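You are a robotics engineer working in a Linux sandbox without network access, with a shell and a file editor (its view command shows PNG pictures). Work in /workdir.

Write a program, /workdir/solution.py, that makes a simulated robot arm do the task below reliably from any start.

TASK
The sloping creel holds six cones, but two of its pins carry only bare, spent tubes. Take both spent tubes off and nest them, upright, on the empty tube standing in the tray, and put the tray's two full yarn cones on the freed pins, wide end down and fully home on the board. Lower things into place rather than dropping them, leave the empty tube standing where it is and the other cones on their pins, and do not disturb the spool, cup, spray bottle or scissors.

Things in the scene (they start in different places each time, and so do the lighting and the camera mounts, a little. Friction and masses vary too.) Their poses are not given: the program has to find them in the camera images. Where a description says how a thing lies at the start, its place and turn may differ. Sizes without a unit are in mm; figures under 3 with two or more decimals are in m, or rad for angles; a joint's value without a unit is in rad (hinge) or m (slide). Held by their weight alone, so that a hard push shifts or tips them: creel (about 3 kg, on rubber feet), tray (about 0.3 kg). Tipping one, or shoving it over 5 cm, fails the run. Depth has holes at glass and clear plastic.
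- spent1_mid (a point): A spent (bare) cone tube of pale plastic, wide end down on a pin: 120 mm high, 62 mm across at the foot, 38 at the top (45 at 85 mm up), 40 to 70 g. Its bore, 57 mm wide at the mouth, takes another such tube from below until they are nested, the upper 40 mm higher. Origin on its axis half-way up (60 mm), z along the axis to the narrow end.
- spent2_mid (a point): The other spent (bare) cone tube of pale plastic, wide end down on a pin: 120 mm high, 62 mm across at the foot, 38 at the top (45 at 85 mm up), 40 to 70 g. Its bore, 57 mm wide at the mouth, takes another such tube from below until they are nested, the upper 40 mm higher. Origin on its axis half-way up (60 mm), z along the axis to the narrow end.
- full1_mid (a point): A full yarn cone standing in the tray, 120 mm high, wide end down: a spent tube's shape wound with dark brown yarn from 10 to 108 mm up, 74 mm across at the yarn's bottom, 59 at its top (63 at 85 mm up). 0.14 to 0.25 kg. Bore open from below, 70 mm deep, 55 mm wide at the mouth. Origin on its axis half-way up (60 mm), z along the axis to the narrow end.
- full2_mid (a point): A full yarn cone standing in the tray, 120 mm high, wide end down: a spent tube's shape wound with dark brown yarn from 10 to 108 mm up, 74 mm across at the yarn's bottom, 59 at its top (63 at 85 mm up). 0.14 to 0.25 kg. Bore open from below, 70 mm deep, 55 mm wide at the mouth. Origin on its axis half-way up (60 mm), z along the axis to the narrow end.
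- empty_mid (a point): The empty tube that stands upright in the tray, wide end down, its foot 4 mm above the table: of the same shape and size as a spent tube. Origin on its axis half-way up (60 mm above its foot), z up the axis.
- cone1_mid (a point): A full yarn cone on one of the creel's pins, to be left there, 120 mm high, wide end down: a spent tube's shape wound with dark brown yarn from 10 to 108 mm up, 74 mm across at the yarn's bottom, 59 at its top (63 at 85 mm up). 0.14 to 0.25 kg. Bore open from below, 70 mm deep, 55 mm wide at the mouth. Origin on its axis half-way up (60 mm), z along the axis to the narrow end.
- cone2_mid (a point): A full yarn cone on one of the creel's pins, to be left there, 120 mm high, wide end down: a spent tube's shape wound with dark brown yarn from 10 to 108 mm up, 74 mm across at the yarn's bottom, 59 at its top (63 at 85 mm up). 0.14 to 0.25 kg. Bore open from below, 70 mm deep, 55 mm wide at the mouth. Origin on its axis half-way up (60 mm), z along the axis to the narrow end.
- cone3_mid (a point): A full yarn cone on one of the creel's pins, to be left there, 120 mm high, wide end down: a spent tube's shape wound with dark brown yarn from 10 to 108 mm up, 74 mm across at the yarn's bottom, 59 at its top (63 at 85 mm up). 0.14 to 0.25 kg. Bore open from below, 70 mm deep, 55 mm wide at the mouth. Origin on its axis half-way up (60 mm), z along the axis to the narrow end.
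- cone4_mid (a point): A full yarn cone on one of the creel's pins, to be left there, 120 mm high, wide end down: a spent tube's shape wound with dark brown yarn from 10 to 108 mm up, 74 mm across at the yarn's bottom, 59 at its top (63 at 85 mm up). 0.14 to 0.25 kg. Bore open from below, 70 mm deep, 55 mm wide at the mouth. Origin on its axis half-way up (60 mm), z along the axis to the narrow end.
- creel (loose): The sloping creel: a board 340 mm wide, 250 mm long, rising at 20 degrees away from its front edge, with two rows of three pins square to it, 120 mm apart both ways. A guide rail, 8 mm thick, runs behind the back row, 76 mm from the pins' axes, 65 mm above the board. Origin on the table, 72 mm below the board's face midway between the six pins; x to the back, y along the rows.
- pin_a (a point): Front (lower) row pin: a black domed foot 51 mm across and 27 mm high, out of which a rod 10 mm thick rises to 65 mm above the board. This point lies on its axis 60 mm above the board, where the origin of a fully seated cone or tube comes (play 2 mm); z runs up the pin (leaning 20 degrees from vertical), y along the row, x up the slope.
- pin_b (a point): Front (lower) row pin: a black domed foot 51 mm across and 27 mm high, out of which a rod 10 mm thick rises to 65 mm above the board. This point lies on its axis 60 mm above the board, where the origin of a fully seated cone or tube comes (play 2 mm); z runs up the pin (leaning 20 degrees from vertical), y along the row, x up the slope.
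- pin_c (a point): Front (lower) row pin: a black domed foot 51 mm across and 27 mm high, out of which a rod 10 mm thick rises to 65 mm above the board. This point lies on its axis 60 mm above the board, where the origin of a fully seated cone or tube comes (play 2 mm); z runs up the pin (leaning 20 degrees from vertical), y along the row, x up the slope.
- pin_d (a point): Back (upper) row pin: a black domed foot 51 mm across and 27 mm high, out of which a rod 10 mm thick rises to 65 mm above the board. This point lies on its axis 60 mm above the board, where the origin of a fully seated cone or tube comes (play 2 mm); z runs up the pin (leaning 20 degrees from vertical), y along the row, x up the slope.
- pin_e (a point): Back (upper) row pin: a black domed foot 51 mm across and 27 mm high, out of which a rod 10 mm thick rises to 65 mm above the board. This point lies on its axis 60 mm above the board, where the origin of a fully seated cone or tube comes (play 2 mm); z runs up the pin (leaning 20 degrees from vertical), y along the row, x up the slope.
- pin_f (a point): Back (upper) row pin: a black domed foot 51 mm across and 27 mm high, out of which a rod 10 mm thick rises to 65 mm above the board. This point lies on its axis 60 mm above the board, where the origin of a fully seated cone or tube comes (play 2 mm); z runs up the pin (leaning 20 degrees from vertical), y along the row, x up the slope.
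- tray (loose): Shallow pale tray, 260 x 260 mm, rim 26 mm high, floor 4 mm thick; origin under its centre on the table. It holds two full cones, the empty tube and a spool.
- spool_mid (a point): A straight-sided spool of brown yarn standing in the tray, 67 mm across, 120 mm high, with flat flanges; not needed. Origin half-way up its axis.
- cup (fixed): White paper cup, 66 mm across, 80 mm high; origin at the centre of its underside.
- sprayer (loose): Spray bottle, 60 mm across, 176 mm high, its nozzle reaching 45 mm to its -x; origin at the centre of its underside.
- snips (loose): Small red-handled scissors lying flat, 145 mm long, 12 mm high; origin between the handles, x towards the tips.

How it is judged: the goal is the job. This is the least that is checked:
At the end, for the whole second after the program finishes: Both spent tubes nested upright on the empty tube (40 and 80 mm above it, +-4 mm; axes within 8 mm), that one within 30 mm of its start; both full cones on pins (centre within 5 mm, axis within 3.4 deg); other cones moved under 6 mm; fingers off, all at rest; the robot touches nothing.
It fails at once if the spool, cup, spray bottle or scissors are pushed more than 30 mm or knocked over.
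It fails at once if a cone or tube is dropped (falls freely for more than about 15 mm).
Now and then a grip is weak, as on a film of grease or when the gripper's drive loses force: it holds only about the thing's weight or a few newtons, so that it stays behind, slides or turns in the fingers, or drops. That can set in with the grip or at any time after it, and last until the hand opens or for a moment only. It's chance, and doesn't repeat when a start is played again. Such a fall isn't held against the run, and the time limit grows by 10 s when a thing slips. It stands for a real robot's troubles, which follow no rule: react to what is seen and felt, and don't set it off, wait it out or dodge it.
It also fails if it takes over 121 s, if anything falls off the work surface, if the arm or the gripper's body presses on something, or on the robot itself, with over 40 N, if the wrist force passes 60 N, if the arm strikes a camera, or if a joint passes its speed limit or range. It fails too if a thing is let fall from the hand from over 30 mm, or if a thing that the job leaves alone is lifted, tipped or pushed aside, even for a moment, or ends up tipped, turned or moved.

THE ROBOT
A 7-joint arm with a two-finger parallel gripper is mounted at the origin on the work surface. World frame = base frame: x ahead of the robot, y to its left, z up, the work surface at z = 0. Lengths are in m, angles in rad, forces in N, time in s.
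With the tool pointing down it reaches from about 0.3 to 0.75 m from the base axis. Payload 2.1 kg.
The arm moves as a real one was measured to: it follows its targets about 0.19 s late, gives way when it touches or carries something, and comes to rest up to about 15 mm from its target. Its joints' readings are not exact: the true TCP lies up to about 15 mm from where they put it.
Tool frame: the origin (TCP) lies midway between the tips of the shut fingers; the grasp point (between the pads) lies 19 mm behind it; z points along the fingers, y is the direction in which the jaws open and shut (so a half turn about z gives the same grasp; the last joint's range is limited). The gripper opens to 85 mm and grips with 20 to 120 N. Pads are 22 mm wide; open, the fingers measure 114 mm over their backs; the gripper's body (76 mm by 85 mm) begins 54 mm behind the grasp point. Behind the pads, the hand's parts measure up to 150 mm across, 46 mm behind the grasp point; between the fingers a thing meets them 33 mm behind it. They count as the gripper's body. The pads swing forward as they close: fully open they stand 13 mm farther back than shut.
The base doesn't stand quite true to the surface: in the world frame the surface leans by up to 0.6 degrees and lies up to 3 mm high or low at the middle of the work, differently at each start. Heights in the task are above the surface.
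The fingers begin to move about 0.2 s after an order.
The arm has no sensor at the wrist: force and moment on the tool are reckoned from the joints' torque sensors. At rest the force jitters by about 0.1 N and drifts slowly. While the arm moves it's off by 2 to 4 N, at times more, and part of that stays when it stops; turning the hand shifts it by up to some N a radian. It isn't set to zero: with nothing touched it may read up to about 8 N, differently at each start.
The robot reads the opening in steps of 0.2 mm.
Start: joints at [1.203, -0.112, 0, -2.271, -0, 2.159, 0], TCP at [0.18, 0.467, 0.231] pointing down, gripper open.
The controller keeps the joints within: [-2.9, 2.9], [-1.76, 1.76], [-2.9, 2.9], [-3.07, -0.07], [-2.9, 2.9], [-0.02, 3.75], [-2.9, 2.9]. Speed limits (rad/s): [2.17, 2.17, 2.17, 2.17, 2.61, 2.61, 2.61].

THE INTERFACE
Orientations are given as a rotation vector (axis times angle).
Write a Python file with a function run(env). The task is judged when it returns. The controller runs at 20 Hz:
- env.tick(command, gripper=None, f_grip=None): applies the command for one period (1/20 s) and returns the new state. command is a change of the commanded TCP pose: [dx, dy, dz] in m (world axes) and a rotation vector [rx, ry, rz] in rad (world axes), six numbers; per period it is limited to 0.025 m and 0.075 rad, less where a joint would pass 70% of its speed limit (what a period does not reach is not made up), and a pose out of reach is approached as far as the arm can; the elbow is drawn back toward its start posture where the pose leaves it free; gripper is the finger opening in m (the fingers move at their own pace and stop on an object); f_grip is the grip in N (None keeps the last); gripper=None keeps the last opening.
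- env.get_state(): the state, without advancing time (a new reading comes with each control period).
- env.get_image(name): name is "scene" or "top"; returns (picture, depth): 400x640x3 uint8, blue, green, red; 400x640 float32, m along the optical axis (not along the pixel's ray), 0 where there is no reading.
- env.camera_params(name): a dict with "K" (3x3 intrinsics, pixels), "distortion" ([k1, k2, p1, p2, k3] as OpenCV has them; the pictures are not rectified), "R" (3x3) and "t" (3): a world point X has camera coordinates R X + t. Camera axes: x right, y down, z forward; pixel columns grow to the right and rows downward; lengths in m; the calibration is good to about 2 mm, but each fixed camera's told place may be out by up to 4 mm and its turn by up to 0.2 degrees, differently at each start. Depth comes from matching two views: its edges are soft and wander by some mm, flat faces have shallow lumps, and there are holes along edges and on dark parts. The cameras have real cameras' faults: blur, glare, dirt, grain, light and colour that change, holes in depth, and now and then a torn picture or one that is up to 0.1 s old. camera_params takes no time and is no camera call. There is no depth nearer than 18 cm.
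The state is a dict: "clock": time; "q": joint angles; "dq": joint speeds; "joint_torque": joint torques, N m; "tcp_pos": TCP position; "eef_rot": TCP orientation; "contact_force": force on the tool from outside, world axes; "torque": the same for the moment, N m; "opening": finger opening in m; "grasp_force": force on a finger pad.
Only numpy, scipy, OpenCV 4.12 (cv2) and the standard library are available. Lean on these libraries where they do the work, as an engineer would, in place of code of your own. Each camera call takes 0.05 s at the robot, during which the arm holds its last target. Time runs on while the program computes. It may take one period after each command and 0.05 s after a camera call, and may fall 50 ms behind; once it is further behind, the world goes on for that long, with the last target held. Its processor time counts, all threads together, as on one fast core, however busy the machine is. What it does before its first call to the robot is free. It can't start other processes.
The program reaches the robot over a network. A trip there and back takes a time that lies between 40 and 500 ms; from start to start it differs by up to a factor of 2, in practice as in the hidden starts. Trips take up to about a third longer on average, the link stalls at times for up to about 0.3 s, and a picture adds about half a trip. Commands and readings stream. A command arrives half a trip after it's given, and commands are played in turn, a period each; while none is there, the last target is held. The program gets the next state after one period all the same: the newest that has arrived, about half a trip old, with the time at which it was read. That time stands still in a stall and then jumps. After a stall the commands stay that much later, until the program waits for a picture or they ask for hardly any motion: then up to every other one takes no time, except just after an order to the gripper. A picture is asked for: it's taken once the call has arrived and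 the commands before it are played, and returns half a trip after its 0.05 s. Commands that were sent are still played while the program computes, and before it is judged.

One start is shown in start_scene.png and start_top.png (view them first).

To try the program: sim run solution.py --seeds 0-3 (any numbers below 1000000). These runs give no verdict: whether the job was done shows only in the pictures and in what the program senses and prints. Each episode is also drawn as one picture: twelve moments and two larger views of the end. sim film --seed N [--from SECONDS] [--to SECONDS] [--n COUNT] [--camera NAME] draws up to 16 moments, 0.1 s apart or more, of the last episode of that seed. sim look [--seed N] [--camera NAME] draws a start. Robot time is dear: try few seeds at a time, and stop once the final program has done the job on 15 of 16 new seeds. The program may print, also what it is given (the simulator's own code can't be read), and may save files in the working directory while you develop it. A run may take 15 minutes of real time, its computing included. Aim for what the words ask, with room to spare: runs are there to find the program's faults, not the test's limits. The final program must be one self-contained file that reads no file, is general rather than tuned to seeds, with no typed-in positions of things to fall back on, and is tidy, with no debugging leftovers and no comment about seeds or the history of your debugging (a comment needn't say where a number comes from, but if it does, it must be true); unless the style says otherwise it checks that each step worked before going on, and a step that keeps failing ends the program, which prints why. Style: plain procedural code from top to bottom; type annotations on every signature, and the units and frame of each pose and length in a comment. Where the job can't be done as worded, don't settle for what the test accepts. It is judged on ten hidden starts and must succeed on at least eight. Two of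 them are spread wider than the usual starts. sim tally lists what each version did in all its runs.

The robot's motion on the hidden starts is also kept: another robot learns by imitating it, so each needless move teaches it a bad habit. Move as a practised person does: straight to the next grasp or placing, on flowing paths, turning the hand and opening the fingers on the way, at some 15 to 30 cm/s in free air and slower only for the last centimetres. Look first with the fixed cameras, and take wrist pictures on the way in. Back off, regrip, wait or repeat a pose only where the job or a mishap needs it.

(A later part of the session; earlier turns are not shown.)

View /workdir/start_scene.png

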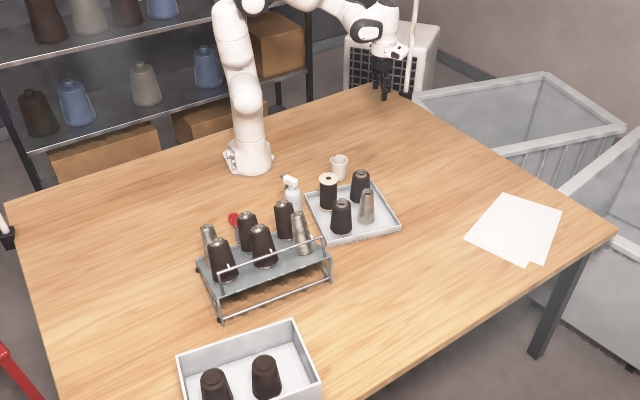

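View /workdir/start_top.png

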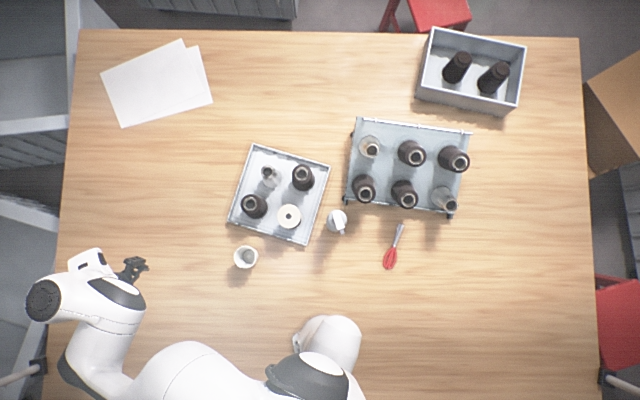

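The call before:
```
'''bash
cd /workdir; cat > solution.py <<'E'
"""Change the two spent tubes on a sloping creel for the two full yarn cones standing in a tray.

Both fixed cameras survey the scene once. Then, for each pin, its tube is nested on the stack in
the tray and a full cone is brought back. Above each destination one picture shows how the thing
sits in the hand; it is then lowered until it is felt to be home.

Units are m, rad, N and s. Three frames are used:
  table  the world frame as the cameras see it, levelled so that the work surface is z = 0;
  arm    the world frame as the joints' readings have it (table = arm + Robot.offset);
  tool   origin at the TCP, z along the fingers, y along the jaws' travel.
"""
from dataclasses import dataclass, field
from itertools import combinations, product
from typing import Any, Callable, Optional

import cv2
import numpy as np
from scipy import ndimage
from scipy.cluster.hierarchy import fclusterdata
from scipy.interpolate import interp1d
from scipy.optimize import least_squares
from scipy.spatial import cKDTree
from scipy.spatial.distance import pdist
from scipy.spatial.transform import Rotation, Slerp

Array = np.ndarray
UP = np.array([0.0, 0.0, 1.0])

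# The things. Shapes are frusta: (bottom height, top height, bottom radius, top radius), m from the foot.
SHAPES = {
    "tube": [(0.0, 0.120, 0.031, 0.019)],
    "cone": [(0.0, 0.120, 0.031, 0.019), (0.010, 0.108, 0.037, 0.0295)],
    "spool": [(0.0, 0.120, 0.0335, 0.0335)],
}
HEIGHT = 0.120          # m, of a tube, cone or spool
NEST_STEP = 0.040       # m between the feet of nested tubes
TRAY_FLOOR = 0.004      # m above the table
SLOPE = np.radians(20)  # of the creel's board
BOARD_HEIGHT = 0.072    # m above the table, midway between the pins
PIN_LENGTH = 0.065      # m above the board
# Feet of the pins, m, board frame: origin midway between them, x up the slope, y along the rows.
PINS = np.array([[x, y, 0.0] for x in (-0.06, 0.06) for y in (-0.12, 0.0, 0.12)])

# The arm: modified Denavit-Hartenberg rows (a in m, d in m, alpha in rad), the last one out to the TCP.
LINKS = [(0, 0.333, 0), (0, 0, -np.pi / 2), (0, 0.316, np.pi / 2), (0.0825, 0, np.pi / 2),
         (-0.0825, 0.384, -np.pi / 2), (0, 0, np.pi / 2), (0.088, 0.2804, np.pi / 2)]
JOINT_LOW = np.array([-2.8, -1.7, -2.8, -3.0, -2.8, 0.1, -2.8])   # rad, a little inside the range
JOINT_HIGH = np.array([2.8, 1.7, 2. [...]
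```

```text
  t 38.9 [93, 80, 64, 60] 232/26/1 317/25/10 173/12/1 329/42/16 225/2/1 329/25/6 227/11/2 330/31/10 q4max -1.38 q7 2.7 dq 1.30
  t 34.3 [116, 130, 126, 120] 234/26/1 242/25/2 190/13/2 216/25/2 226/2/2 339/25/7 227/11/2 330/32/17 q4max -2.11 q7 2.7 dq 0.90
  t 38.0 [85, 140, 56, 50] 229/26/2 290/25/8 191/12/2 290/34/13 226/1/2 339/25/6 201/8/2 395/29/22 q4max -1.89 q7 2.7 dq 1.62
  t 35.4 [50, 50, 50, 10] 234/26/1 289/25/7 190/12/2 306/32/11 226/1/2 309/25/4 219/10/2 349/40/19 q4max -2.00 q7 1.4 dq 0.85
  t 33.7 [54, 50, 54, 50] 236/26/1 243/25/2 191/12/2 216/41/2 226/2/2 323/25/5 226/11/2 330/36/11 q4max -2.12 q7 1.3 dq 0.90
  t 36.1 [50, 20, 50, 50] 234/26/1 243/25/2 191/12/2 240/31/5 231/2/2 329/25/7 227/11/2 317/36/11 q4max -1.47 q7 1.5 dq 1.10
  t 34.8 [87, 60, 87, 30] 235/26/1 243/25/2 190/12/2 261/36/11 226/2/2 282/25/2 219/12/2 325/29/10 q4max -1.72 q7 2.2 dq 1.35
  t 36.9 [83, 60, 54, 50] 237/26/2 284/25/6 190/13/2 339/30/18 231/1/2 309/25/4 227/11/2 317/37/12 q4max -2.02 q7 2.3 dq 2.99
  t 37.9 [49, -30, -64, 20] 240/26/1 316/25/9 190/12/2 328/31/16 231/3/2 282/25/2 238/12/3 250/29/2 q4max -1.80 q7 2.4 dq 1.22
  t 35.9 [88, 70, 59, 70] 239/26/2 300/25/7 173/10/2 310/30/15 231/3/2 324/25/5 219/12/2 349/17/14 q4max -1.63 q7 2.4 dq 1.71
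  t 36.6 [80, 60, 51, 50] 234/26/1 316/25/9 190/12/2 328/31/16 257/2/3 342/25/7 220/12/2 423/20/23 q4max -1.66 q7 1.4 dq 0.80
  t 33.1 [69, 120, 59, 50] 236/26/1 243/25/2 191/12/2 215/33/2 226/2/2 282/25/2 218/12/2 248/36/2 q4max -1.57 q7 2.5 dq 1.72
  t 38.3 [55, 30, 55, 50] 232/26/1 302/25/10 190/12/2 306/38/14 226/2/2 342/25/8 219/11/2 330/29/13 q4max -1.55 q7 2.2 dq 1.21
  t 34.7 [52, 60, 52, 60] 247/26/1 264/25/2 191/13/2 264/33/6 228/2/2 289/25/5 227/11/2 270/32/7 q4max -1.99 q7 1.5 dq 0.92
  t 33.8 [71, 130, 128, -180] 240/26/1 243/25/2 190/12/2 261/31/10 226/1/2 329/5/14 226/11/2 279/5/19 q4max -1.95 q7 2.9 dq 1.28
  t 35.7 [49, 50, 49, 50] 236/26/1 299/25/6 190/12/2 339/33/20 231/2/2 330/25/6 220/11/2 331/33/13 q4max -1.56 q7 1.4 dq 1.04
  t 35.6 [47, 70, 57, 60] 235/26/1 244/22/2 191/12/2 240/23/6 225/2/1 324/25/5 227/11/2 317/35/9 q4max -1.79 q7 1.6 dq 1.12
  t 35.3 [58, -20, -55, -70] 245/26/1 328/25/10 191/12/2 331/36/14 211/3/1 273/25/2 226/11/2 214/29/4 q4max -1.78 q7 1.7 dq 1.17
  t 34.5 [50, 50, 50, 40] 237/26/1 244/25/2 191/12/2 215/52/2 225/3/1 339/25/6 218/9/2 300/32/8 q4max -1.73 q7 1.4 dq 1.10
  t 37.1 [50, 80, 50, 80] 246/26/1 317/25/8 190/11/2 331/36/12 228/2/2 306/25/6 219/11/2 329/39/16 q4max -1.60 q7 2.0 dq 1.42
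```

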